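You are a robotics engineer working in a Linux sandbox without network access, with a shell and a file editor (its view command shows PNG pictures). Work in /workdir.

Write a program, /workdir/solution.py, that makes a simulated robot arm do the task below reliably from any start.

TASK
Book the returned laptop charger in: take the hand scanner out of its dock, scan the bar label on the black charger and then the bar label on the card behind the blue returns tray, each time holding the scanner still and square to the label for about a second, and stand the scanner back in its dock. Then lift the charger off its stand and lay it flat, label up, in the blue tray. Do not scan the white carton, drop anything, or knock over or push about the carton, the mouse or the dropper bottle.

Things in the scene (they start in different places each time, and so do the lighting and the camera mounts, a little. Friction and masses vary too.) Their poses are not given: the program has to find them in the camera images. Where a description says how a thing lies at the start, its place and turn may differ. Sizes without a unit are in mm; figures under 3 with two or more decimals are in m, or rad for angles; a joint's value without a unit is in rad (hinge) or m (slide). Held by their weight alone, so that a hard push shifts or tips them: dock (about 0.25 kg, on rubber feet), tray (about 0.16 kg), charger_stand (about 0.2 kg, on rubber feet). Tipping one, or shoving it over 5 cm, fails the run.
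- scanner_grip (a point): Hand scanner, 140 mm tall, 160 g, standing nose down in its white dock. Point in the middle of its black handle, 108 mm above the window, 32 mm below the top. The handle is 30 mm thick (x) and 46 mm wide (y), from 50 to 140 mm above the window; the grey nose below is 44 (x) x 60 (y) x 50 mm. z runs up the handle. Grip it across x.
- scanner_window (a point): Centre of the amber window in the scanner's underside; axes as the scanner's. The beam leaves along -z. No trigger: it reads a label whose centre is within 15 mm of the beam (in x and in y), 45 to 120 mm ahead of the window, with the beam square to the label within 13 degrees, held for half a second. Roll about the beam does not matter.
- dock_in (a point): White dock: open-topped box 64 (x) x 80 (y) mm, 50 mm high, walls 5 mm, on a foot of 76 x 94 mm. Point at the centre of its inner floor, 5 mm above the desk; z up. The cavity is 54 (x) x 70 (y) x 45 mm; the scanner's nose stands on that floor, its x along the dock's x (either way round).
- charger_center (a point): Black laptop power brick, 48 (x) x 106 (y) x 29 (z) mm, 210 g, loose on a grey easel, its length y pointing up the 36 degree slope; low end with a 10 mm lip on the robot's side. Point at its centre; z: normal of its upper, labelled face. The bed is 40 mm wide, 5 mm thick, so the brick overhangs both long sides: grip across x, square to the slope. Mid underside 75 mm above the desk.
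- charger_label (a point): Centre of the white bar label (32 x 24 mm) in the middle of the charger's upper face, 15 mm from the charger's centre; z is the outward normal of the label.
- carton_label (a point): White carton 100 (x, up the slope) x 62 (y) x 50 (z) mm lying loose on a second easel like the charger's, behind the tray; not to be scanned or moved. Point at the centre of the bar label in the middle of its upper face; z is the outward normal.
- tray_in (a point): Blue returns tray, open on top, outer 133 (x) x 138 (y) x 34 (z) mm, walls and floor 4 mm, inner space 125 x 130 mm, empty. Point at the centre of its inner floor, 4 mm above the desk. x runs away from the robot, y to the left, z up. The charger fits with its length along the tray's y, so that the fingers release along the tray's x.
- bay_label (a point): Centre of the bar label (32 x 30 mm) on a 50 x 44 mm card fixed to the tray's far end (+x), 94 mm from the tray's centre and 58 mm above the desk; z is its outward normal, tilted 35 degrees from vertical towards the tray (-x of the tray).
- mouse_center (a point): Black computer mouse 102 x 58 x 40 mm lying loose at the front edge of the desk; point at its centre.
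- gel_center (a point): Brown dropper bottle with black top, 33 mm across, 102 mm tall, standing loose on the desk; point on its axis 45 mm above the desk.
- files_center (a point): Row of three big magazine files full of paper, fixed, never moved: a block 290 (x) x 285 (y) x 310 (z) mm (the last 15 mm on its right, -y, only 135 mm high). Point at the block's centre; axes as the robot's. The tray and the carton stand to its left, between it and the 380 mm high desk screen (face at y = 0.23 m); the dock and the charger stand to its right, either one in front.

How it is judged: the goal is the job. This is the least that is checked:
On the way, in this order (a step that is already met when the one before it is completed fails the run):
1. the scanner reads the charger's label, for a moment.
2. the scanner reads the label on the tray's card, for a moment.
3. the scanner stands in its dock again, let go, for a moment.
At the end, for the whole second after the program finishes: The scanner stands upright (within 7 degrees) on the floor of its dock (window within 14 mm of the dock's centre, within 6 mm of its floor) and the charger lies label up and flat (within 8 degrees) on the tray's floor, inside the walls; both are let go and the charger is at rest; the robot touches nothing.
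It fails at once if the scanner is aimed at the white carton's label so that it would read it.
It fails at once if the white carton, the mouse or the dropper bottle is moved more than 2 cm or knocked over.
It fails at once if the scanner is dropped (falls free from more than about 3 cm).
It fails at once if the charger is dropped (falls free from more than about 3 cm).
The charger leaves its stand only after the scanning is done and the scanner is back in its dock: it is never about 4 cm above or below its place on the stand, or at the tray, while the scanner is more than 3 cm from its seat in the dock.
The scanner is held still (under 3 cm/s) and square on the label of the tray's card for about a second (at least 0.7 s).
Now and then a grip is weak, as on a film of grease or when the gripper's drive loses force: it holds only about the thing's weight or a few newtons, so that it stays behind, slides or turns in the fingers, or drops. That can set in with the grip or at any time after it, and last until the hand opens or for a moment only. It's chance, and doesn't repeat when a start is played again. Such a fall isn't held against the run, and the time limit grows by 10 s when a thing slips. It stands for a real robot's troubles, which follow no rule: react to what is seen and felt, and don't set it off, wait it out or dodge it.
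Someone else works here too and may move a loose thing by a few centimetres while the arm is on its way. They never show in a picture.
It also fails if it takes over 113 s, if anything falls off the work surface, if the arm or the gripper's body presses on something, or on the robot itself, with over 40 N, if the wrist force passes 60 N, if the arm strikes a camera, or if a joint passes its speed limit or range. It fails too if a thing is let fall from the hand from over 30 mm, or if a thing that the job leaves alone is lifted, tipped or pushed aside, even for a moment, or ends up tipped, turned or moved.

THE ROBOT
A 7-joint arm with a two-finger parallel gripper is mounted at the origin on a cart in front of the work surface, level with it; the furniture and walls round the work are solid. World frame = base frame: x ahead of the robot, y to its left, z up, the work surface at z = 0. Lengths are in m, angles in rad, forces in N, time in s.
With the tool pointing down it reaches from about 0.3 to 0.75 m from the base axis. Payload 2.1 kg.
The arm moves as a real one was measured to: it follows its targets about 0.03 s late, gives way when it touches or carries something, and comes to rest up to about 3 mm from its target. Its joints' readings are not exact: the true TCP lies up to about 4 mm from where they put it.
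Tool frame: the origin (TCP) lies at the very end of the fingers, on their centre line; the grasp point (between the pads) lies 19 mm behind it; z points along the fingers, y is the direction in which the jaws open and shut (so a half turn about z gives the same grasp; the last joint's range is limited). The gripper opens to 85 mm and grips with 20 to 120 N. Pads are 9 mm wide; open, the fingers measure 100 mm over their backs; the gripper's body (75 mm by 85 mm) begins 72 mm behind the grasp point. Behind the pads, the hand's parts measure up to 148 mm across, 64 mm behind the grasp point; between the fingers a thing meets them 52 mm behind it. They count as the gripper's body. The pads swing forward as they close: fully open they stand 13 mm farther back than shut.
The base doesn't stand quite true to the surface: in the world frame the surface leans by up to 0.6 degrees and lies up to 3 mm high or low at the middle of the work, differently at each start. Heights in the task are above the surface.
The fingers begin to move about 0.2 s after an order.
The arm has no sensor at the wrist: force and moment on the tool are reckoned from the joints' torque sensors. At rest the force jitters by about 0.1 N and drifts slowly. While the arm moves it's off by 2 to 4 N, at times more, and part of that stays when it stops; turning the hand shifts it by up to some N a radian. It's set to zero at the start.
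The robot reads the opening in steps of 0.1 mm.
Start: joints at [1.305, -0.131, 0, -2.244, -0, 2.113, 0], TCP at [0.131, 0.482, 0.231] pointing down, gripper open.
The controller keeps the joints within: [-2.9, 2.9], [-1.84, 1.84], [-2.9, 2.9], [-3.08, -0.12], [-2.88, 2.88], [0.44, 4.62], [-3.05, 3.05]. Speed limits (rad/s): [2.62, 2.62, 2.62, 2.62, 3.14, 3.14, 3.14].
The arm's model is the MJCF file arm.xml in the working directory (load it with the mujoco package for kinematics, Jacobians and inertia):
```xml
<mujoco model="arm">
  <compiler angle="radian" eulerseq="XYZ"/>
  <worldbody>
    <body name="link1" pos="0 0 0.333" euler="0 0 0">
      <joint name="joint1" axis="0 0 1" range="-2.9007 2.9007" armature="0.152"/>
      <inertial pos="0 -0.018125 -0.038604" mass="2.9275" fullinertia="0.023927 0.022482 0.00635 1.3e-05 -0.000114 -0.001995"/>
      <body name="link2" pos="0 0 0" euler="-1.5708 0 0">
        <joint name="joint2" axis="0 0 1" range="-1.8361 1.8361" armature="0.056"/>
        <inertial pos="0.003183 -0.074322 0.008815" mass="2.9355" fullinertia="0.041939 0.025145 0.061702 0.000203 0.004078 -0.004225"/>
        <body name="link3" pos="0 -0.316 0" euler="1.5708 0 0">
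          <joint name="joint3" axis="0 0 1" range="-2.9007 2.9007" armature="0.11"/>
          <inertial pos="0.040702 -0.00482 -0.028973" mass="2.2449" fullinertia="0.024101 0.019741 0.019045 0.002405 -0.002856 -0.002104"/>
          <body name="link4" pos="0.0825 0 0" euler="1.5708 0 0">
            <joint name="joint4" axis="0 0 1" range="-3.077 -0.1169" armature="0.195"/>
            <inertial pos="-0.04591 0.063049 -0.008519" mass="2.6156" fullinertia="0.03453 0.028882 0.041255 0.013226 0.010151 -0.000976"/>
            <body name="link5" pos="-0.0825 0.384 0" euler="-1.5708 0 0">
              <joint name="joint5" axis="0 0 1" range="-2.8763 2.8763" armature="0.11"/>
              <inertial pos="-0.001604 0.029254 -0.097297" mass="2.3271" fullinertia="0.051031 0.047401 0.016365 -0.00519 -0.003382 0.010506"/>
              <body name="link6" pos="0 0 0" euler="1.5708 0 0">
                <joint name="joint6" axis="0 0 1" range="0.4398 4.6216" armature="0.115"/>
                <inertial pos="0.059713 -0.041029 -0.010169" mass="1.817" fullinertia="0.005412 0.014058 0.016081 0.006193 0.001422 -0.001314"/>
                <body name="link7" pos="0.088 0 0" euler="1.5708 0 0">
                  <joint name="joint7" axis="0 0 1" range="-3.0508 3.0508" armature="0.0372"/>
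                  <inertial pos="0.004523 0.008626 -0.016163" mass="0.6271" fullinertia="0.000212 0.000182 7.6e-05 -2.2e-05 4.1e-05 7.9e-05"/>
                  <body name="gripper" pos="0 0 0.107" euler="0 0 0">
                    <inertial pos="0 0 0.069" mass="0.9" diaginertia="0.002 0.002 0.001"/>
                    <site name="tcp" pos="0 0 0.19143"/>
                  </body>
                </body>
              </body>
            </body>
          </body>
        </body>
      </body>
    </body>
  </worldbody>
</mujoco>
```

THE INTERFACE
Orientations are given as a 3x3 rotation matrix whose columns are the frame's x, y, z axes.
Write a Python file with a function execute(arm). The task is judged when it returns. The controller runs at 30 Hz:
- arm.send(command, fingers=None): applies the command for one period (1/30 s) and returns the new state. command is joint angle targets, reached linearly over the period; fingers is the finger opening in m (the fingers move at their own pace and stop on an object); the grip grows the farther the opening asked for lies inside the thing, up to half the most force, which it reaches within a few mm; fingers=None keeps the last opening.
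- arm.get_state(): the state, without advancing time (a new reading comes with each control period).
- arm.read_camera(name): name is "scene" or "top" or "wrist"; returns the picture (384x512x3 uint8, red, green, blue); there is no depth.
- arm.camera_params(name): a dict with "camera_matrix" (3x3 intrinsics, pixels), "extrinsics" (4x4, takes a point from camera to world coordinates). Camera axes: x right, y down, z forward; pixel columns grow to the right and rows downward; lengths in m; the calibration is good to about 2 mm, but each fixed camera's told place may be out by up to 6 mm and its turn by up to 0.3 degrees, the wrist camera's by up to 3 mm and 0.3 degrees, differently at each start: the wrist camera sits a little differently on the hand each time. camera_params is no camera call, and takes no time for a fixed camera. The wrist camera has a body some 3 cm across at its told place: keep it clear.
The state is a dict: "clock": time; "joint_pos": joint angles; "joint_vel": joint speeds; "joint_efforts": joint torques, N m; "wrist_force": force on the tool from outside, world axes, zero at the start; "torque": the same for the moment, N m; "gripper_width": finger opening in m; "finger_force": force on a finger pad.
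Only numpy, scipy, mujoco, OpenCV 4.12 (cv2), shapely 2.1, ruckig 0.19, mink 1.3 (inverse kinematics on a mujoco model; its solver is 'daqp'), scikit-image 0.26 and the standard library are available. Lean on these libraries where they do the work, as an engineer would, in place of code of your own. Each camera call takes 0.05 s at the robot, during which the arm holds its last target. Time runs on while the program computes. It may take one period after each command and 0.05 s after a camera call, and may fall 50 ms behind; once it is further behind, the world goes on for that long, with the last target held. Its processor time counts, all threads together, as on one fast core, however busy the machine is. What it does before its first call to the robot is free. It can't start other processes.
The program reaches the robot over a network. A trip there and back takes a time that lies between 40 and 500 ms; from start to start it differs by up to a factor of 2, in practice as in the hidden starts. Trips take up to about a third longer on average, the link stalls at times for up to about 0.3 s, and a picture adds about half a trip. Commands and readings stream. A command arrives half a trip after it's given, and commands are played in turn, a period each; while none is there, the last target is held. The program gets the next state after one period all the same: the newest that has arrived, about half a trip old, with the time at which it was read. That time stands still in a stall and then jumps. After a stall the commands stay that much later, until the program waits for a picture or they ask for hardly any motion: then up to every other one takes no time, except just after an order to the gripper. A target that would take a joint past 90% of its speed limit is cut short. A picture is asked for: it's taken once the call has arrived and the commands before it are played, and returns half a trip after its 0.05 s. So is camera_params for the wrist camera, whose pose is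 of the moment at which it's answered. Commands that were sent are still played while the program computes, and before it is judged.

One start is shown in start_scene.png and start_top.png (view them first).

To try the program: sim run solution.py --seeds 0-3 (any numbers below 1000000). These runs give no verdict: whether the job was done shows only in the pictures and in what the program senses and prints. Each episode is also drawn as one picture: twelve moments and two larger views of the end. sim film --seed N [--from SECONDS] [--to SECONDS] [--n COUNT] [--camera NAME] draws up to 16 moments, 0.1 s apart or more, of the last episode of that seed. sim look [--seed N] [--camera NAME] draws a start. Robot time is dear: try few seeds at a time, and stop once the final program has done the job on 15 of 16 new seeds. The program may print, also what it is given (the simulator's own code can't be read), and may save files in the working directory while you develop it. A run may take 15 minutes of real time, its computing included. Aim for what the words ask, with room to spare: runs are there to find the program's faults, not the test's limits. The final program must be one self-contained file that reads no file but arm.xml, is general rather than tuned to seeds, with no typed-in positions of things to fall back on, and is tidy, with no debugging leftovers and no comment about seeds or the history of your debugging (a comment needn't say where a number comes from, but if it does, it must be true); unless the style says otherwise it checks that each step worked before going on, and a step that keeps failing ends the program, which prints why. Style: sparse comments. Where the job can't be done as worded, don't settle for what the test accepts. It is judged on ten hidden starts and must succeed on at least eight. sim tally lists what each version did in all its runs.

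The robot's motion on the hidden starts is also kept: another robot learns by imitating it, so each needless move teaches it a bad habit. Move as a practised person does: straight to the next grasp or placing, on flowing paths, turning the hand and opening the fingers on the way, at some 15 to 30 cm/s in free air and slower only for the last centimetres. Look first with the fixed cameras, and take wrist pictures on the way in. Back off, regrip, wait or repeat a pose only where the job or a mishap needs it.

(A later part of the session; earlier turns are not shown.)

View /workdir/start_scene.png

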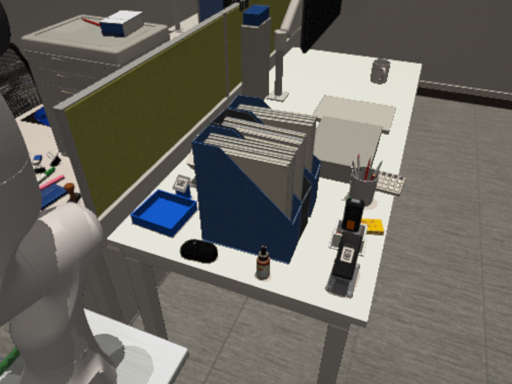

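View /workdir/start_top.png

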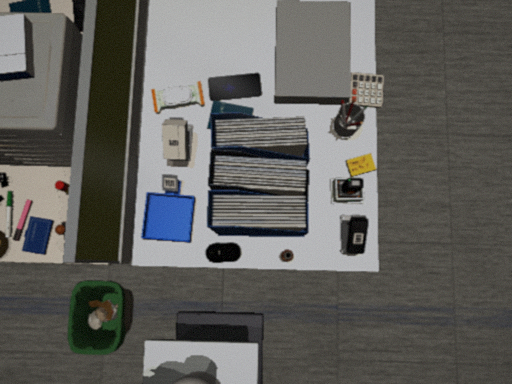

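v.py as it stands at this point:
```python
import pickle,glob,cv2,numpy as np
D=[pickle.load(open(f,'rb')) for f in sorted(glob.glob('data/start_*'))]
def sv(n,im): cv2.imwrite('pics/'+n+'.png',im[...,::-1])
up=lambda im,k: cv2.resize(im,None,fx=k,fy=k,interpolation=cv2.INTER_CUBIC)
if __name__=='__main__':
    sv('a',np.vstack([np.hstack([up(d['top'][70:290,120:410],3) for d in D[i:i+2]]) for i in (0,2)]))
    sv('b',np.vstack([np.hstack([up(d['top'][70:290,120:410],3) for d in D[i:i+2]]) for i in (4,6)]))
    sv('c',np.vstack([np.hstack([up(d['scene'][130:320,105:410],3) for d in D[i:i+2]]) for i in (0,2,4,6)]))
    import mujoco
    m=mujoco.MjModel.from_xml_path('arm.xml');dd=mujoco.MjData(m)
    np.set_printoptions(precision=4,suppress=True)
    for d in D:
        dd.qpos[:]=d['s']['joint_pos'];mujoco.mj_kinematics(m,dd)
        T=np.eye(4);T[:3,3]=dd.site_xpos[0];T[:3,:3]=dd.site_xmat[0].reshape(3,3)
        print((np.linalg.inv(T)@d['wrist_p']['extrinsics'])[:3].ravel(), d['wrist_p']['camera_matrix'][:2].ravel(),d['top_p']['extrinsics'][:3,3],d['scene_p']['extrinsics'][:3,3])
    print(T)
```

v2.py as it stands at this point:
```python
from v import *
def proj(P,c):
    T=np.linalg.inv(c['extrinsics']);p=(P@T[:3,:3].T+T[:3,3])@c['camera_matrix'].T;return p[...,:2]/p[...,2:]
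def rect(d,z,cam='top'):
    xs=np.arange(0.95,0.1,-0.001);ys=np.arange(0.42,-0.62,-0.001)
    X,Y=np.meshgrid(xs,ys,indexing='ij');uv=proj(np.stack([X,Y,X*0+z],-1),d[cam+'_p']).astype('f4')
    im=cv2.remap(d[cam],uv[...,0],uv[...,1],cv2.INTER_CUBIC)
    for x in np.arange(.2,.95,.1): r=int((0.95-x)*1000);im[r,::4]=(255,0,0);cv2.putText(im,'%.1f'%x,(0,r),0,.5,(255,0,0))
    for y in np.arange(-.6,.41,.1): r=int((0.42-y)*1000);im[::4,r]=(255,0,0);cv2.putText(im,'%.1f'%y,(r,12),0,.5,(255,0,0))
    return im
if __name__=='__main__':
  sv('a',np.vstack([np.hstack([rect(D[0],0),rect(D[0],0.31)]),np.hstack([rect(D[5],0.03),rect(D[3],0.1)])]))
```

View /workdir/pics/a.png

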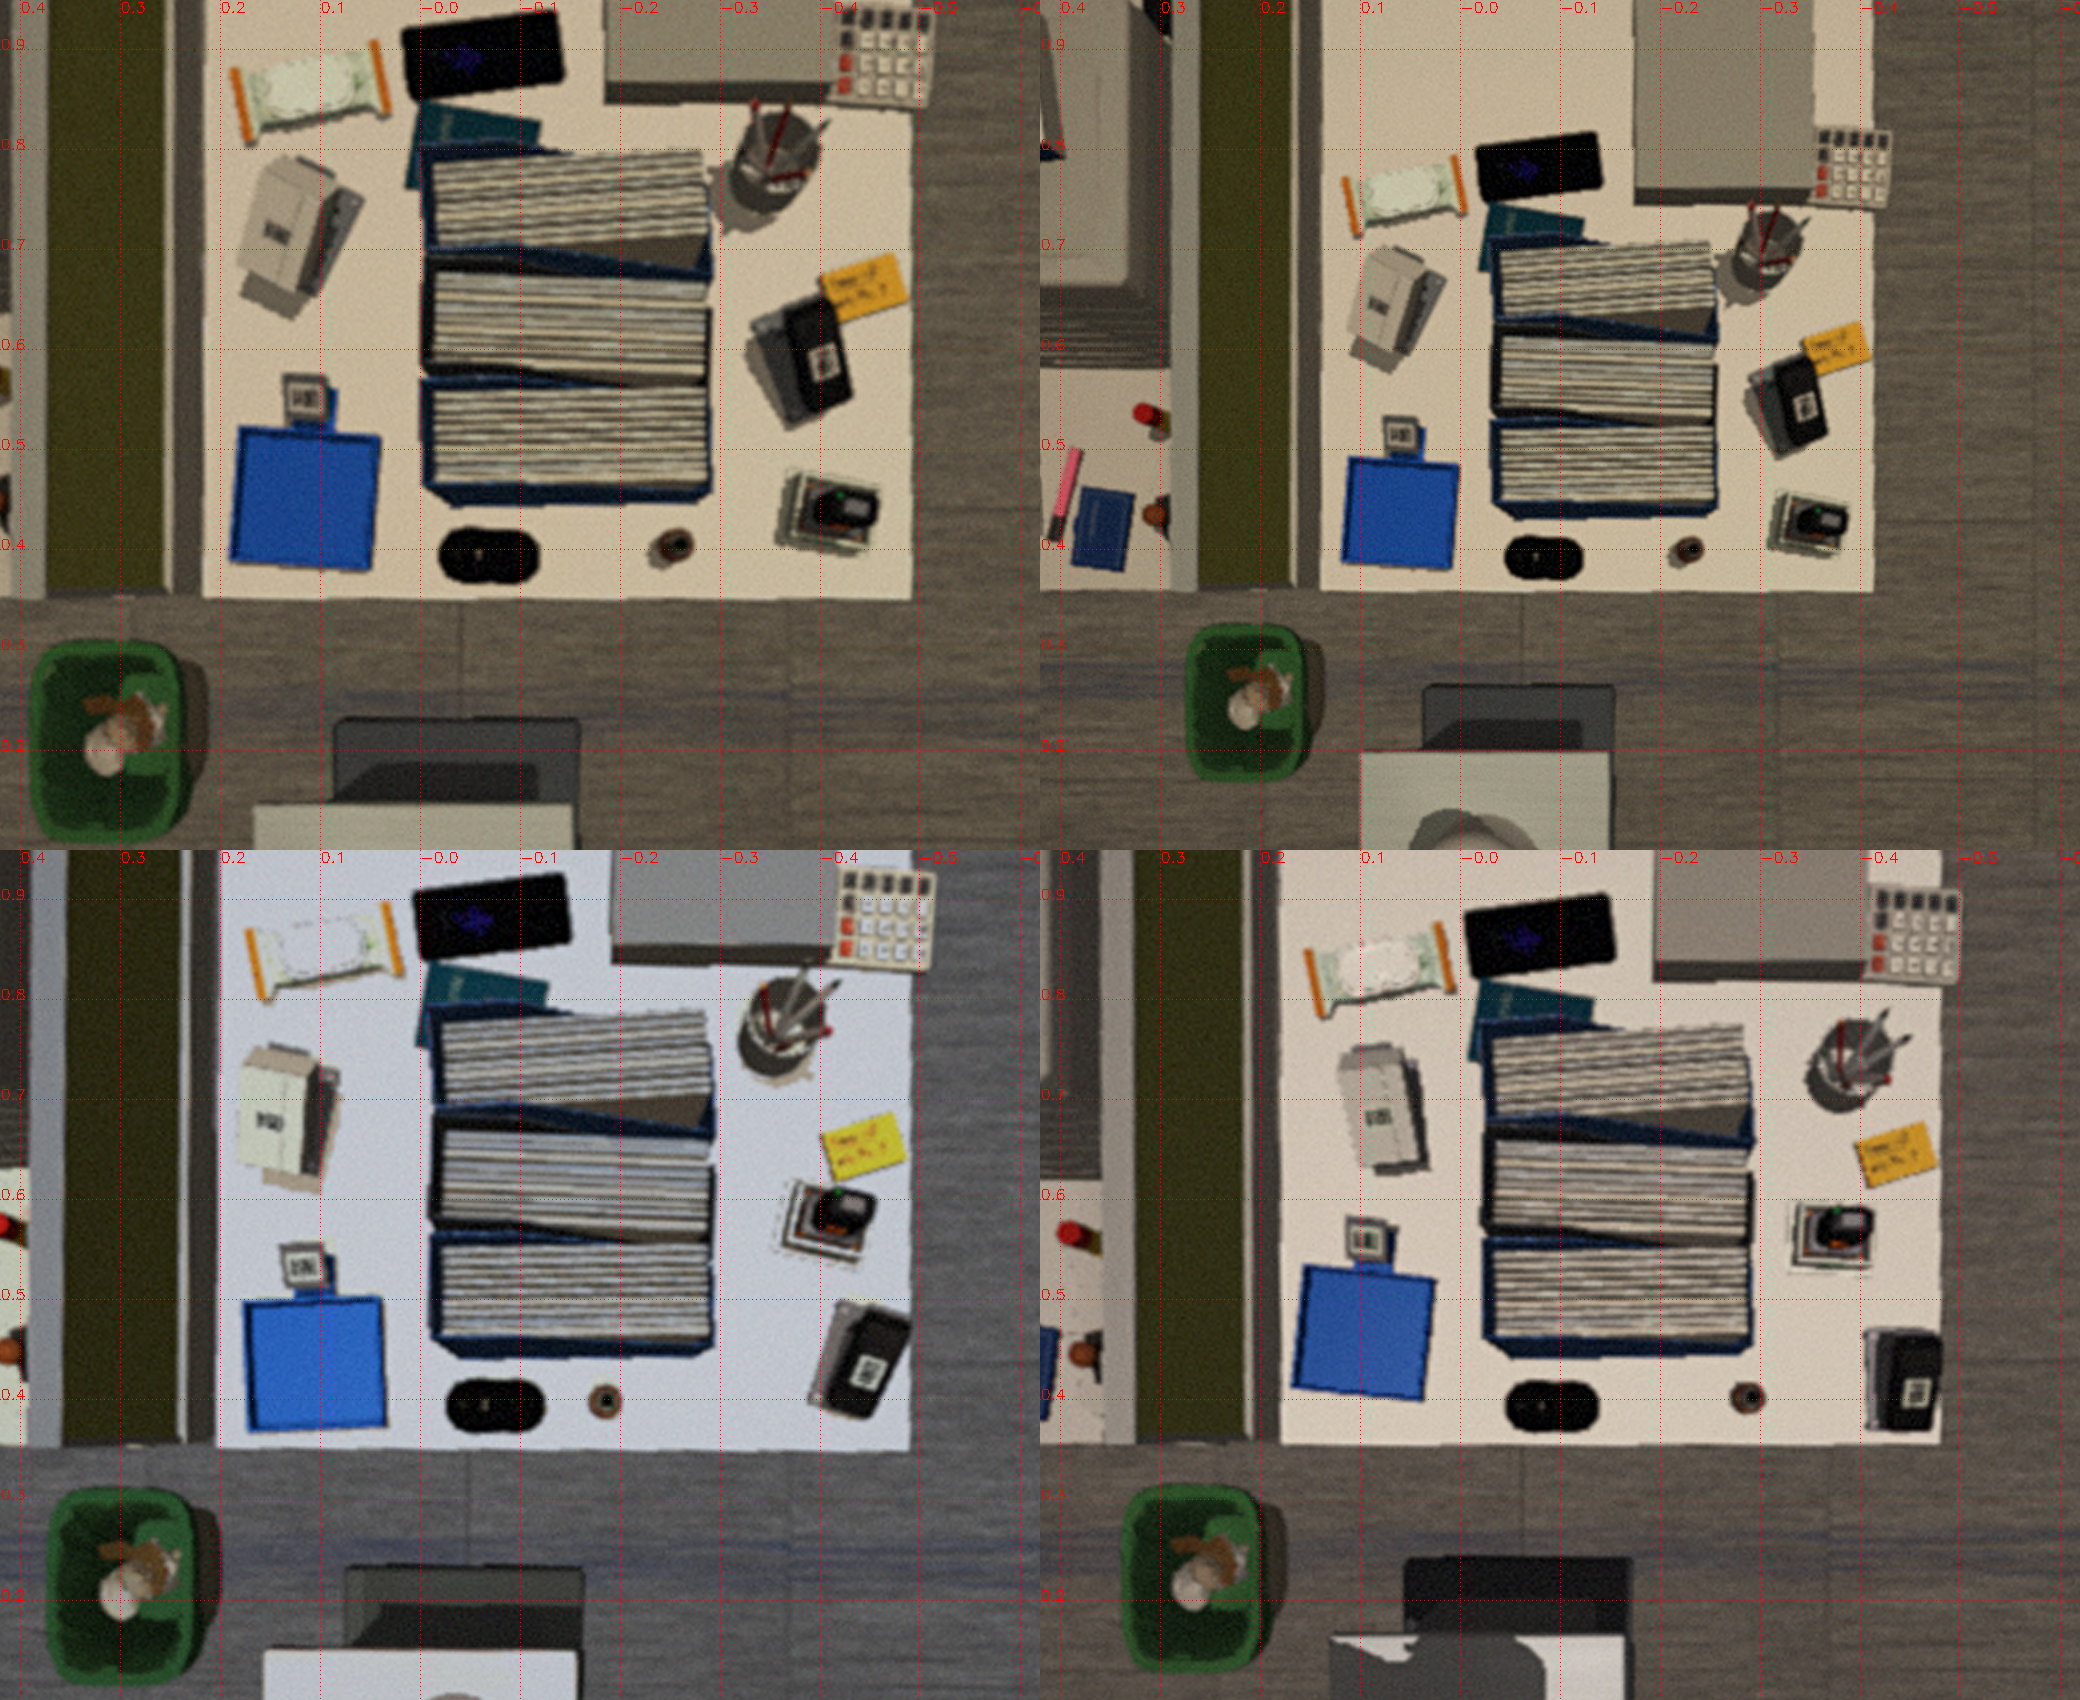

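```bash
cd /workdir; cat > kin.py <<'E'
import numpy as np, mujoco
from scipy.spatial.transform import Rotation as Rot
np.set_printoptions(precision=3,suppress=True,linewidth=200)
m=mujoco.MjModel.from_xml_path('arm.xml');d=mujoco.MjData(m)
def fk(q):
    d.qpos[:]=q;mujoco.mj_kinematics(m,d);mujoco.mj_comPos(m,d);return d.site_xpos[0].copy(),d.site_xmat[0].reshape(3,3).copy()
def ik(p,R,q):
    q=np.array(q,float);J=np.zeros((6,7));f=[0,1,3,4,5,6]
    for i in range(100):
        a,B=fk(q);e=np.r_[p-a,Rot.from_matrix(R@B.T).as_rotvec()]
        if np.abs(e).max()<1e-5:return q
        mujoco.mj_jacSite(m,d,J[:3],J[3:],0);j=J[:,f]
        dq=j.T@np.linalg.solve(j@j.T+1e-4*np.eye(6),e);q[f]+=dq*min(1,.3/np.abs(dq).max())
    return q*np.nan
S=[(1,0,-.08,0,.06),(1,0,0,-.12,.06),(1,0,0,-.17,.06),(1,0,-.03,0,.06),(2,0,0,.03,.06),(2,0,0,.08,.06),(2,0,-.12,0,.06),(2,0,-.17,0,.06),
(5,0,.055,0,.06),(5,0,.075,0,.056),(5,0,0,-.22,.06),(5,0,.05,-.18,.05),(5,0,.085,-.11,.035),(5,0,.095,-.05,.035),
(6,0,0,0,.055),(6,.088,.03,0,.052),(6,.088,-.01,0,.052),(7,0,0,.07,.048),(7,.05,.05,.085,.025),(8,0,0,.04,.045),(8,0,0,.08,.043),(8,0,.05,.108,.024),(8,0,-.05,.108,.024),(8,-.082,-.008,.0196,.017)]
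S=np.array(S);B=S[:,0].astype(int)
def sph(q):
    fk(q);return d.xpos[B]+np.einsum('nij,nj->ni',d.xmat[B].reshape(-1,3,3),S[:,1:4])
def boxd(P,lo,hi):
    v=np.maximum(lo-P,P-np.array(hi));return np.linalg.norm(np.maximum(v,0),axis=1)+np.minimum(v.max(1),0)
def rep(n,q):
    if np.isnan(q).any():print(n,'no');return
    P=sph(q);f=boxd(P,[.433,-.278,0],[.723,-.008,.31])-S[:,4];s=boxd(P,[.35,.23,-1],[2,.3,.38])-S[:,4]
    a=B<3;b=(B>4)&(np.arange(len(B))!=10)&(np.arange(len(B))!=11)
    sc=(np.linalg.norm(P[a][:,None]-P[b],axis=2)-S[a,4][:,None]-S[b,4]).min()
    print(n,q,'files %.3f(%d) screen %.3f(%d) self %.3f'%(f.min(),f.argmin(),s.min(),s.argmin(),sc))
def ori(yaw,tilt,roll): return (Rot.from_euler('ZYZ',[yaw,-tilt,roll],degrees=True)).as_matrix()@np.diag([1,-1,-1.])
if __name__=='__main__':
  for tx,ty,yaw in [(.43,.11,0),(.43,.11,12),(.43,.11,-12),(.48,.11,12)]:
    R=ori(yaw,35,90);n=-R[:,2];p=np.array([tx+.094*np.cos(np.radians(yaw)),ty+.094*np.sin(np.radians(yaw)),.058])+n*(.075+.089)
    for q3 in (-.6,0,.6): rep('card %s'%[tx,ty,yaw],ik(p,R,[.2-q3,-.5,q3,-2.8,0,2.8,-1.3]))
  for tx,ty in [(.44,.11),(.48,.125),(.48,.095)]:
   for roll in (90,-90):
    for q3 in (-1.2,-.6,0,.6,1.2): rep('tray %s'%[tx,ty,roll],ik(np.array([tx,ty,.01]),ori(0,0,roll),[.2-q3,.4,q3,-2.4,0,2.8,-roll/60]))
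  for cx,cy in[(.42,-.43),(.42,-.37),(.58,-.37)]:
   for yaw in (-20,20):
    for roll in (0,180):
      rep('chg %s'%[cx,cy,yaw,roll],ik(np.array([cx,cy,.08]),ori(yaw,36,roll),[-.8,.3,0,-2.2,0.5,2.6,-1+roll/60]))
    R=ori(yaw,36,70);rep('scan',ik(np.array([cx,cy,.1])-R[:,2]*.17,R,[-.8,0,0,-2.2,0.5,2.6,-2]))
    rep('dock',ik(np.array([cx,cy,.094]),ori(yaw,0,90),[-.8,0,0,-2.2,0.,2.6,-2]))
E
python kin.py
```

```text
card [0.43, 0.11, 0] [ 0.746 -0.614 -0.6   -2.904 -1.313  2.723 -0.287] files 0.093(20) screen 0.047(18) self 0.045
card [0.43, 0.11, 0] [ 0.178 -0.54   0.    -2.978 -0.797  2.999 -0.632] files 0.093(20) screen 0.047(18) self 0.057
card [0.43, 0.11, 0] [-0.098 -0.596  0.6   -3.015  0.435  3.048 -1.484] files 0.093(20) screen 0.047(18) self 0.073
card [0.43, 0.11, 12] [ 0.611 -0.583 -0.6   -2.941 -1.182  2.934 -0.674] files 0.075(23) screen 0.065(18) self 0.046
card [0.43, 0.11, 12] [ 0.219 -0.548  0.    -3.049 -0.179  3.111 -1.385] files 0.075(23) screen 0.065(18) self 0.080
card [0.43, 0.11, 12] [-0.077 -0.574  0.6   -2.963  1.047  2.998 -2.244] files 0.075(23) screen 0.065(18) self 0.089
card [0.43, 0.11, -12] [ 0.894 -0.611 -0.6   -2.859 -1.304  2.512 -0.021] files 0.096(21) screen 0.031(18) self 0.057
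card [0.43, 0.11, -12] [ 0.279 -0.521  0.    -2.908 -0.95   2.804 -0.237] files 0.096(21) screen 0.031(18) self 0.072
card [0.43, 0.11, -12] [-0.158 -0.616  0.6   -2.98  -0.116  2.957 -0.815] files 0.096(21) screen 0.031(18) self 0.062
card [0.48, 0.11, 12] [ 0.623 -0.382 -0.6   -2.809 -1.073  3.042 -0.746] files 0.029(23) screen 0.064(18) self 0.087
card [0.48, 0.11, 12] [ 0.207 -0.362  0.    -2.906 -0.097  3.155 -1.475] files 0.029(23) screen 0.064(18) self 0.131
card [0.48, 0.11, 12] [-0.165 -0.381  0.6   -2.82   1.004  3.064 -2.297] files 0.029(23) screen 0.044(9) self 0.132
tray [0.44, 0.11, 90] [ 1.558  0.595 -1.2   -2.477  0.98   2.461 -2.003] files 0.019(23) screen -0.051(13) self 0.203
tray [0.44, 0.11, 90] [ 0.895  0.227 -0.6   -2.545  0.312  2.715 -1.55 ] files 0.019(23) screen -0.009(9) self 0.216
tray [0.44, 0.11, 90] [ 0.245  0.182  0.    -2.554 -0.     2.736 -1.326] files 0.019(23) screen 0.014(9) self 0.220
tray [0.44, 0.11, 90] [-0.405  0.227  0.6   -2.545 -0.312  2.715 -1.102] files 0.019(23) screen 0.040(9) self 0.172
tray [0.44, 0.11, 90] [-1.068  0.595  1.2   -2.477 -0.98   2.461 -0.648] files 0.011(14) screen 0.045(18) self 0.121
tray [0.44, 0.11, -90] [ 1.558  0.595 -1.2   -2.477  0.98   2.461  1.139] files 0.055(18) screen -0.051(13) self 0.203
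tray [0.44, 0.11, -90] [ 0.895  0.227 -0.6   -2.545  0.312  2.715  1.592] files 0.055(18) screen -0.009(9) self 0.216
tray [0.44, 0.11, -90] [ 0.245  0.182  0.    -2.554 -0.     2.736  1.816] files 0.055(18) screen 0.014(9) self 0.220
tray [0.44, 0.11, -90] [-0.405  0.227  0.6   -2.545 -0.312  2.715  2.04 ] files 0.051(14) screen 0.021(23) self 0.172
tray [0.44, 0.11, -90] [-1.068  0.595  1.2   -2.477 -0.98   2.461  2.493] files 0.011(14) screen 0.021(23) self 0.121
tray [0.48, 0.125, 90] [ 1.511  0.772 -1.2   -2.324  1.077  2.311 -2.031] files 0.034(23) screen -0.069(13) self 0.249
tray [0.48, 0.125, 90] [ 0.899  0.333 -0.6   -2.398  0.397  2.643 -1.598] files 0.034(23) screen -0.028(9) self 0.260
tray [0.48, 0.125, 90] [ 0.255  0.269  0.    -2.412 -0.     2.681 -1.316] files 0.034(23) screen -0.001(9) self 0.242
tray [0.48, 0.125, 90] [-0.39   0.333  0.6   -2.398 -0.397  2.643 -1.034] files 0.034(23) screen 0.030(9) self 0.204
tray [0.48, 0.125, 90] [-1.001  0.772  1.2   -2.324 -1.077  2.311 -0.601] files 0.005(14) screen 0.030(18) self 0.157
tray [0.48, 0.125, -90] [ 1.511  0.772 -1.2   -2.324  1.077  2.311  1.11 ] files 0.058(18) screen -0.069(13) self 0.249
tray [0.48, 0.125, -90] [ 0.899  0.333 -0.6   -2.398  0.397  2.643  1.544] files 0.058(18) screen -0.028(9) self 0.260
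tray [0.48, 0.125, -90] [ 0.255  0.269  0.    -2.412 -0.     2.681  1.826] files 0.058(18) screen -0.001(9) self 0.242
tray [0.48, 0.125, -90] [-0.39   0.333  0.6   -2.398 -0.397  2.643  2.108] files 0.038(14) screen 0.006(23) self 0.204
tray [0.48, 0.125, -90] [-1.001  0.772  1.2   -2.324 -1.077  2.311  2.541] files 0.005(14) screen 0.006(23) self 0.157
tray [0.48, 0.095, 90] [ 1.461  0.747 -1.2   -2.348  1.066  2.332 -2.088] files 0.004(23) screen -0.044(13) self 0.242
tray [0.48, 0.095, 90] [ 0.842  0.317 -0.6   -2.422  0.385  2.655 -1.65 ] files 0.004(23) screen -0.004(13) self 0.253
tray [0.48, 0.095, 90] [ 0.195  0.255  0.    -2.435 -0.     2.69  -1.375] files 0.004(23) screen 0.023(9) self 0.239
tray [0.48, 0.095, 90] [-0.451  0.317  0.6   -2.422 -0.385  2.655 -1.101] files 0.004(23) screen 0.052(9) self 0.199
tray [0.48, 0.095, 90] [-1.071  0.747  1.2   -2.348 -1.066  2.332 -0.663] files -0.021(14) screen 0.060(18) self 0.151
tray [0.48, 0.095, -90] [ 1.461  0.747 -1.2   -2.348  1.066  2.332  1.053] files 0.028(18) screen -0.044(13) self 0.242
tray [0.48, 0.095, -90] [ 0.842  0.317 -0.6   -2.422  0.385  2.655  1.492] files 0.028(18) screen -0.004(13) self 0.253
tray [0.48, 0.095, -90] [ 0.195  0.255  0.    -2.435 -0.     2.69   1.766] files 0.028(18) screen 0.023(9) self 0.239
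tray [0.48, 0.095, -90] [-0.451  0.317  0.6   -2.422 -0.385  2.655  2.041] files 0.016(14) screen 0.036(23) self 0.199
tray [0.48, 0.095, -90] [-1.071  0.747  1.2   -2.348 -1.066  2.332  2.479] files -0.021(14) screen 0.036(23) self 0.151
chg [0.42, -0.43, -20, 0] [-0.776  0.242  0.    -2.327  1.62   2.895 -1.974] files 0.066(8) screen 0.281(5) self 0.303
chg [0.42, -0.43, -20, 180] [-0.776  0.242  0.    -2.327  1.62   2.895  1.168] files 0.066(8) screen 0.281(5) self 0.303
scan [-0.962 -0.375  0.    -2.665  0.859  2.679 -2.543] files 0.151(20) screen 0.279(5) self 0.219
dock [-0.797  0.336  0.    -2.015 -0.     2.351 -2.019] files 0.037(9) screen 0.281(5) self 0.294
chg [0.42, -0.43, 20, 0] [-0.995  0.347  0.    -2.139  0.975  2.377 -2.11 ] files 0.120(22) screen 0.279(5) self 0.323
chg [0.42, -0.43, 20, 180] [-0.995  0.347  0.    -2.139  0.975  2.377  1.032] files 0.120(21) screen 0.279(5) self 0.323
scan [-1.225  0.059  0.    -2.103  0.718  2.037 -3.17 ] files 0.211(21) screen 0.282(5) self 0.319
dock [-0.797  0.336  0.    -2.015 -0.     2.351 -2.717] files 0.037(9) screen 0.281(5) self 0.294
chg [0.42, -0.37, -20, 0] [-0.673  0.16   0.    -2.43   1.837  2.946 -2.107] files 0.027(22) screen 0.284(5) self 0.264
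chg [0.42, -0.37, -20, 180] [-0.673  0.16   0.    -2.43   1.837  2.946  1.034] files 0.027(21) screen 0.284(5) self 0.264
scan [-0.861 -0.551  0.    -2.828  0.794  2.726 -2.398] files 0.119(21) screen 0.280(5) self 0.167
dock [-0.722  0.231  0.    -2.174 -0.     2.406 -1.944] files 0.032(9) screen 0.282(5) self 0.275
chg [0.42, -0.37, 20, 0] [-0.916  0.235  0.    -2.31   1.068  2.447 -2.149] files 0.074(22) screen 0.279(5) self 0.305
chg [0.42, -0.37, 20, 180] [-0.916  0.235  0.    -2.31   1.068  2.447  0.993] files 0.074(21) screen 0.279(5) self 0.305
scan [-1.176 -0.101  0.    -2.298  0.742  2.089 -3.163] files 0.161(21) screen 0.281(5) self 0.296
dock [-0.722  0.231  0.    -2.174 -0.     2.406 -2.642] files 0.003(18) screen 0.282(5) self 0.275
chg [0.58, -0.37, -20, 0] [-0.472  0.438  0.    -2.074  1.495  3.069 -1.594] files -0.042(14) screen 0.292(5) self 0.339
chg [0.58, -0.37, -20, 180] [-0.472  0.438  0.    -2.074  1.495  3.069  1.547] files -0.042(14) screen 0.292(5) self 0.339
scan [-0.582 -0.165  0.    -2.521  0.679  2.924 -2.079] files -0.003(20) screen 0.287(5) self 0.263
dock [-0.568  0.577  0.    -1.626 -0.     2.203 -1.79 ] files 0.022(8) screen 0.287(5) self 0.332
chg [0.58, -0.37, 20, 0] [-0.701  0.483  0.    -1.948  1.03   2.504 -1.883] files 0.021(14) screen 0.283(5) self 0.345
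chg [0.58, -0.37, 20, 180] [-0.701  0.483  0.    -1.948  1.03   2.504  1.258] files 0.021(14) screen 0.283(5) self 0.345
scan [-0.898  0.124  0.    -2.049  0.782  2.23  -2.946] files 0.107(20) screen 0.279(5) self 0.327
dock [-0.568  0.577  0.    -1.627 -0.     2.203 -2.488] files 0.003(18) screen 0.287(5) self 0.332
```

```bash
cd /workdir; mkdir -p src; cat > src/a_motion.py <<'E'
"""Book a returned charger in: scan it and the tray's card, dock the scanner, lay the charger in the tray."""
import cv2
import mujoco
import numpy as np
from scipy.optimize import least_squares
from scipy.spatial.transform import Rotation

DT = 1 / 30
Q_LOW = np.array([-2.9, -1.84, -2.9, -3.08, -2.88, 0.44, -3.05])
Q_HIGH = np.array([2.9, 1.84, 2.9, -0.12, 2.88, 4.62, 3.05])
Q_SPEED = 0.6 * np.array([2.62, 2.62, 2.62, 2.62, 3.14, 3.14, 3.14])
FAST, NEAR, SLOW = 0.27, 0.12, 0.04
TURN_SPEED = 1.6
MARGIN = 0.04
inv = np.linalg.inv
norm = np.linalg.norm


class Failure(Exception):
    pass


def frame(x=0.0, y=0.0, z=0.0, yaw=0.0, pitch=0.0, roll=0.0):
    T = np.eye(4)
    T[:3, :3] = Rotation.from_euler('ZYX', [yaw, pitch, roll]).as_matrix()
    T[:3, 3] = x, y, z
    return T


def shifted(T, x=0.0, y=0.0, z=0.0):
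    T = T.copy()
    T[:3, 3] += x, y, z
    return T


def apply(T, points):
    return points @ T[:3, :3].T + T[:3, 3]


def turn(A, B):
    """Rotation vector, in world axes, from frame A to frame B."""
    return cv2.Rodrigues(B[:3, :3] @ A[:3, :3].T)[0].ravel()


def tilt_of(T):
    return np.arccos(np.clip(T[2, 2], -1, 1))


# ---------------------------------------------------------------- motion

# Spheres that stand in for the arm: body, centre in the body's frame, radius.
SPHERES = np.array([
    (1, 0, -.08, 0, .06), (1, 0, 0, -.12, .06), (1, 0, 0, 0, .06),
    (2, 0, 0, .08, .06), (2, 0, -.1, 0, .06), (2, 0, -.17, 0, .06),
    (4, 0, 0, .04, .065), (4, -.08, .095, 0, .06), (5, 0, 0, -.22, .06),
    (5, 0, .05, -.18, .05), (5, 0, .085, -.11, .035), (5, 0, .095, -.05, .035),
    (5, 0, .075, 0, .056), (6, 0, 0, 0, .055), (6, .088, .03, 0, .052), (6, .088, -.01, 0, .052),
    (7, 0, 0, .07, .048), (7, .05, .05, .085, .025),
    (8, 0, 0, .04, .045), (8, 0, 0, .08, .043), (8, 0, .052, .108, .022), (8, 0, -.052, .108, .022),
    (8, -.082, -.008, .02, .019)])
BODY = SPHERES[:, 0].astype(int)
RADIUS = SPHERES[:, 4]
MOVED_BY = BODY[:, None] > np.arange(7)
BASE, WRIST = (i.ravel() for i in np.meshgrid(np.arange(6), np.arange(12, len(SPHERES))))


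class Planner:
    """Inverse kinematics that spends the arm's freedom on staying clear of boxes and of itself."""

    def __init__(self):
        self.model = mujoco.MjModel.from_xml_path('arm.xml')
        self.data = mujoco.MjData(self.model)
        self.boxes = {}

    def fk(self, q):
        self.data.qpos[:] = q
        mujoco.mj_kinematics(self.model, self.data)
        T = np.eye(4)
        T[:3, :3] = self.data.site_xmat[0].reshape(3, 3)
        T[:3, 3] = self.data.site_xpos[0]
        return T

    def gaps(self):
        """Clearances at the last fk() and their derivatives by the joints."""
        d = self.data
        P = d.xpos[BODY] + np.einsum('nij,nj->ni', d.xmat[BODY].reshape(-1, 3, 3), SPHERES[:, 1:4])
        J = np.cross(d.xaxis, P[:, None] - d.xanchor) * MOVED_BY[..., None]
        boxes = np.array(list(self.boxes.values()))[:, :, None]
        out = P - boxes.mean(1)
        over = np.abs(out) - (boxes[:, 1] - boxes[:, 0]) / 2
        deepest = over.max(-1, keepdims=True)
        away = np.where(deepest > 0, np.maximum(over, 0), over == deepest) * np.sign(out)
        length = norm(away, axis=-1, keepdims=True) + 1e-9
        gap = np.where(deepest > 0, length, deepest)[..., 0] - RADIUS
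        apart = P[WRIST] - P[BASE]
        span = norm(apart, axis=1)
        return (np.r_[gap.ravel(), span - RADIUS[WRIST] - RADIUS[BASE]],
                np.vstack([np.einsum('bnk,njk->bnj', away / length, J).reshape(-1, 7),
                           np.einsum('nk,njk->nj', apart / span[:, None], J[WRIST] - J[BASE])]))

    def clearance(self, q):
        self.fk(q)
        return self.gaps()[0].min()

    def ik(self, T, near, stiff=(150, 150, 150), point=np.zeros(3), start=None):
        """Joints close to `near` that put the tool's `point` as in T; `stiff` weighs turns about T's axes."""
        goal = apply(T, point)
        weigh = np.array(stiff)[:, None] * T[:3, :3].T
        cache = {}

        def terms(q):
            if q.tobytes() not in cache:
                now = self.fk(q)
                p, axes = apply(now, point), self.data.xaxis
                gap, slope = self.gaps()
                short = np.minimum(gap - MARGIN, 0)
                beyond = q - np.clip(q, Q_LOW + 0.1, Q_HIGH - 0.1)
                cache[q.tobytes()] = (
                    np.r_[1000 * (p - goal), weigh @ turn(T, now), q - near, 100 * beyond, 50 * short],
                    np.vstack([1000 * np.cross(axes, p - self.data.xanchor).T, weigh @ axes.T, np.eye(7),
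                               100 * np.diag(beyond != 0), 50 * slope * (short < 0)[:, None]]))
            return cache[q.tobytes()]

        q = np.array(near if start is None else start, float)
        for _ in range(60):
            error, J = terms(q)
            step = -np.linalg.solve(J.T @ J + 0.5 * np.eye(7), J.T @ error)
            q = q + step * min(1, 0.25 / np.abs(step).max())
            if np.abs(step).max() < 2e-3:
                break
        return np.clip(q, Q_LOW + 0.02, Q_HIGH - 0.02)

    def leg(self, q0, q1, vias=()):
        """Joint samples from q0 (left out) to q1; the TCP runs straight, or on a spline pulled towards `vias`."""
        A, B = self.fk(q0), self.fk(q1)
        corners = np.array([A[:3, 3], *vias, B[:3, 3]])
        line = corners
        for _ in range(4 if len(vias) else 0):
            cuts = np.stack([.75 * line[:-1] + .25 * line[1:], .25 * line[:-1] + .75 * line[1:]], 1)
            line = np.vstack([line[0], cuts.reshape(-1, 3)[1:-1], line[-1]])
        along = np.r_[0, np.cumsum(norm(np.diff(line, axis=0), axis=1) + 1e-9)]
        count = int(max(along[-1] / 0.025, np.abs(q1 - q0).max() / 0.15)) + 1
        rotation = turn(A, B)
        samples, extra = [], np.zeros(7)
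        for s in np.arange(1, count) / count:
            near = q0 + s * (q1 - q0)
            T = self.fk(near)
            if not len(vias):
                T[:3, :3] = cv2.Rodrigues(s * rotation)[0] @ A[:3, :3]
            T[:3, 3] = [np.interp(s * along[-1], along, c) for c in line.T]
            samples.append(self.ik(T, near, (6, 6, 2) if len(vias) else (150, 150, 150), start=near + extra))
            extra = samples[-1] - near
        return samples + [q1]

    def trajectory(self, q, legs):
        """One command a period through legs of (joints, speed[, vias]), blended without a stop."""
        path, times, last = [q], [0.0], self.fk(q)
        for goal, speed, *vias in legs:
            for sample in self.leg(path[-1], goal, *vias):
                T = self.fk(sample)
                times.append(times[-1] + max(norm(T[:3, 3] - last[:3, 3]) / speed, norm(turn(last, T)) / TURN_SPEED,
                                             np.max(np.abs(sample - path[-1]) / Q_SPEED), 1e-4))
                path.append(sample)
                last = T
        window = np.hanning(17 if times[-1] > 0.6 else 11)[1:-1]
        clock = np.arange(2 - len(window), times[-1] / DT + len(window)) * DT
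        return np.array([np.convolve(np.interp(clock, times, joint), window / window.sum(), 'valid')
                         for joint in np.transpose(path)]).T
E
cat > src/log.py <<'E'


import pickle as _pk, time as _tm, os as _os
class _Log:
    def __init__(s,arm): s.a=arm; s.S=[]; s.I=[]; s.C={}; s.f=None
    def send(s,q,fingers=None):
        st=s.a.send(q,fingers)
        if fingers is not None: s.f=fingers
        s.S.append((np.array(q),s.f,st)); return st
    def get_state(s): return s.a.get_state()
    def read_camera(s,n):
        im=s.a.read_camera(n); s.I.append((n,im,s.a.get_state(),len(s.S))); return im
    def camera_params(s,n):
        c=s.a.camera_params(n); s.C.setdefault(n,(c,s.a.get_state())); return c
_ex=execute
def execute(arm):
    L=_Log(arm)
    try: _ex(L)
    finally:
        n='data/run_%d.pkl'%(_tm.time_ns()//1000000%10**9); print('log',n)
        _pk.dump(dict(S=L.S,I=L.I,C=L.C,X=globals().get('_X')),open(n,'wb'))
E
cat > src/probe2.py <<'E'

def execute(arm):
    P=Planner(); P.boxes=dict(f=[[.433,-.278,-1],[.723,-.008,.31]],s=[[.35,.23,-1],[2,.4,.38]])
    for n in ('top','scene','wrist'): arm.camera_params(n); arm.read_camera(n)
    st={'q':arm.get_state()['joint_pos']}
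    def go(legs,f=None):
        tr=P.trajectory(st['q'],legs)
        print(len(tr)/30,min(P.clearance(q) for q in tr[::3]))
        for q in tr: arm.send(q,f)
        st['q']=tr[-1]
    def hold(n,f=None):
        for i in range(n): arm.send(st['q'],f)
    pi=np.pi
    G=frame(yaw=pi/2,roll=pi)
    dock=frame(DX,DY,0,DYAW); chg=frame(CX,CY,.075,CYAW,-.628); tray=frame(TX,TY,0,TYAW)
    q1=P.ik(dock@frame(z=.195)@G,np.array([-.6,.3,0,-2,0,2.3,-2.2]))
    go([(q1,FAST,[(.30,.1,.28),(.36,-.33,.28)])],.07); arm.read_camera('wrist')
    q2=P.ik(dock@frame(z=.094)@G,q1)
    go([(q2,.08)]); arm.read_camera('wrist'); hold(35,0); arm.read_camera('wrist')
    q3=P.ik(dock@frame(z=.19)@G,q1)
    go([(q3,.1)]); arm.read_camera('wrist')
    q4=P.ik(chg@frame(z=.029+.089+.09)@G,q3,(100,100,3))
    go([(q4,FAST,[(DX-.03,DY,.3)])]); arm.read_camera('wrist')
    card=tray@frame(.094,0,.058,0,-.611)
    q5=P.ik(card@frame(z=.089+.085)@G,np.array([.2,-.5,0,-2.8,0,2.8,-1.3]),(100,100,3))
    go([(q5,FAST,[(.35,-.3,.29),(.35,.08,.29)])]); arm.read_camera('wrist'); arm.read_camera('top'); arm.read_camera('scene')
    go([(q3,FAST,[(.35,.08,.29),(.35,-.33,.29),(DX-.02,DY,.29)])]); arm.read_camera('wrist')
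    go([(P.ik(dock@frame(z=.16)@G,q1),.1)]); arm.read_camera('wrist')
    go([(q2,.04)]); hold(30,.07)
    q6=P.ik(chg@frame(z=.12)@frame(roll=pi),np.array([-.8,.2,0,-2.2,1,2.6,-2]))
    go([(q3,.15),(q6,FAST,[(DX-.05,DY,.24)])]); arm.read_camera('wrist')
E
python - <<'E'
from v import *
from v2 import rect
sv('a',np.hstack([rect(D[1],z)[250:650,200:950] for z in (.03,.1,.145)]))
E
```

View /workdir/pics/a.png

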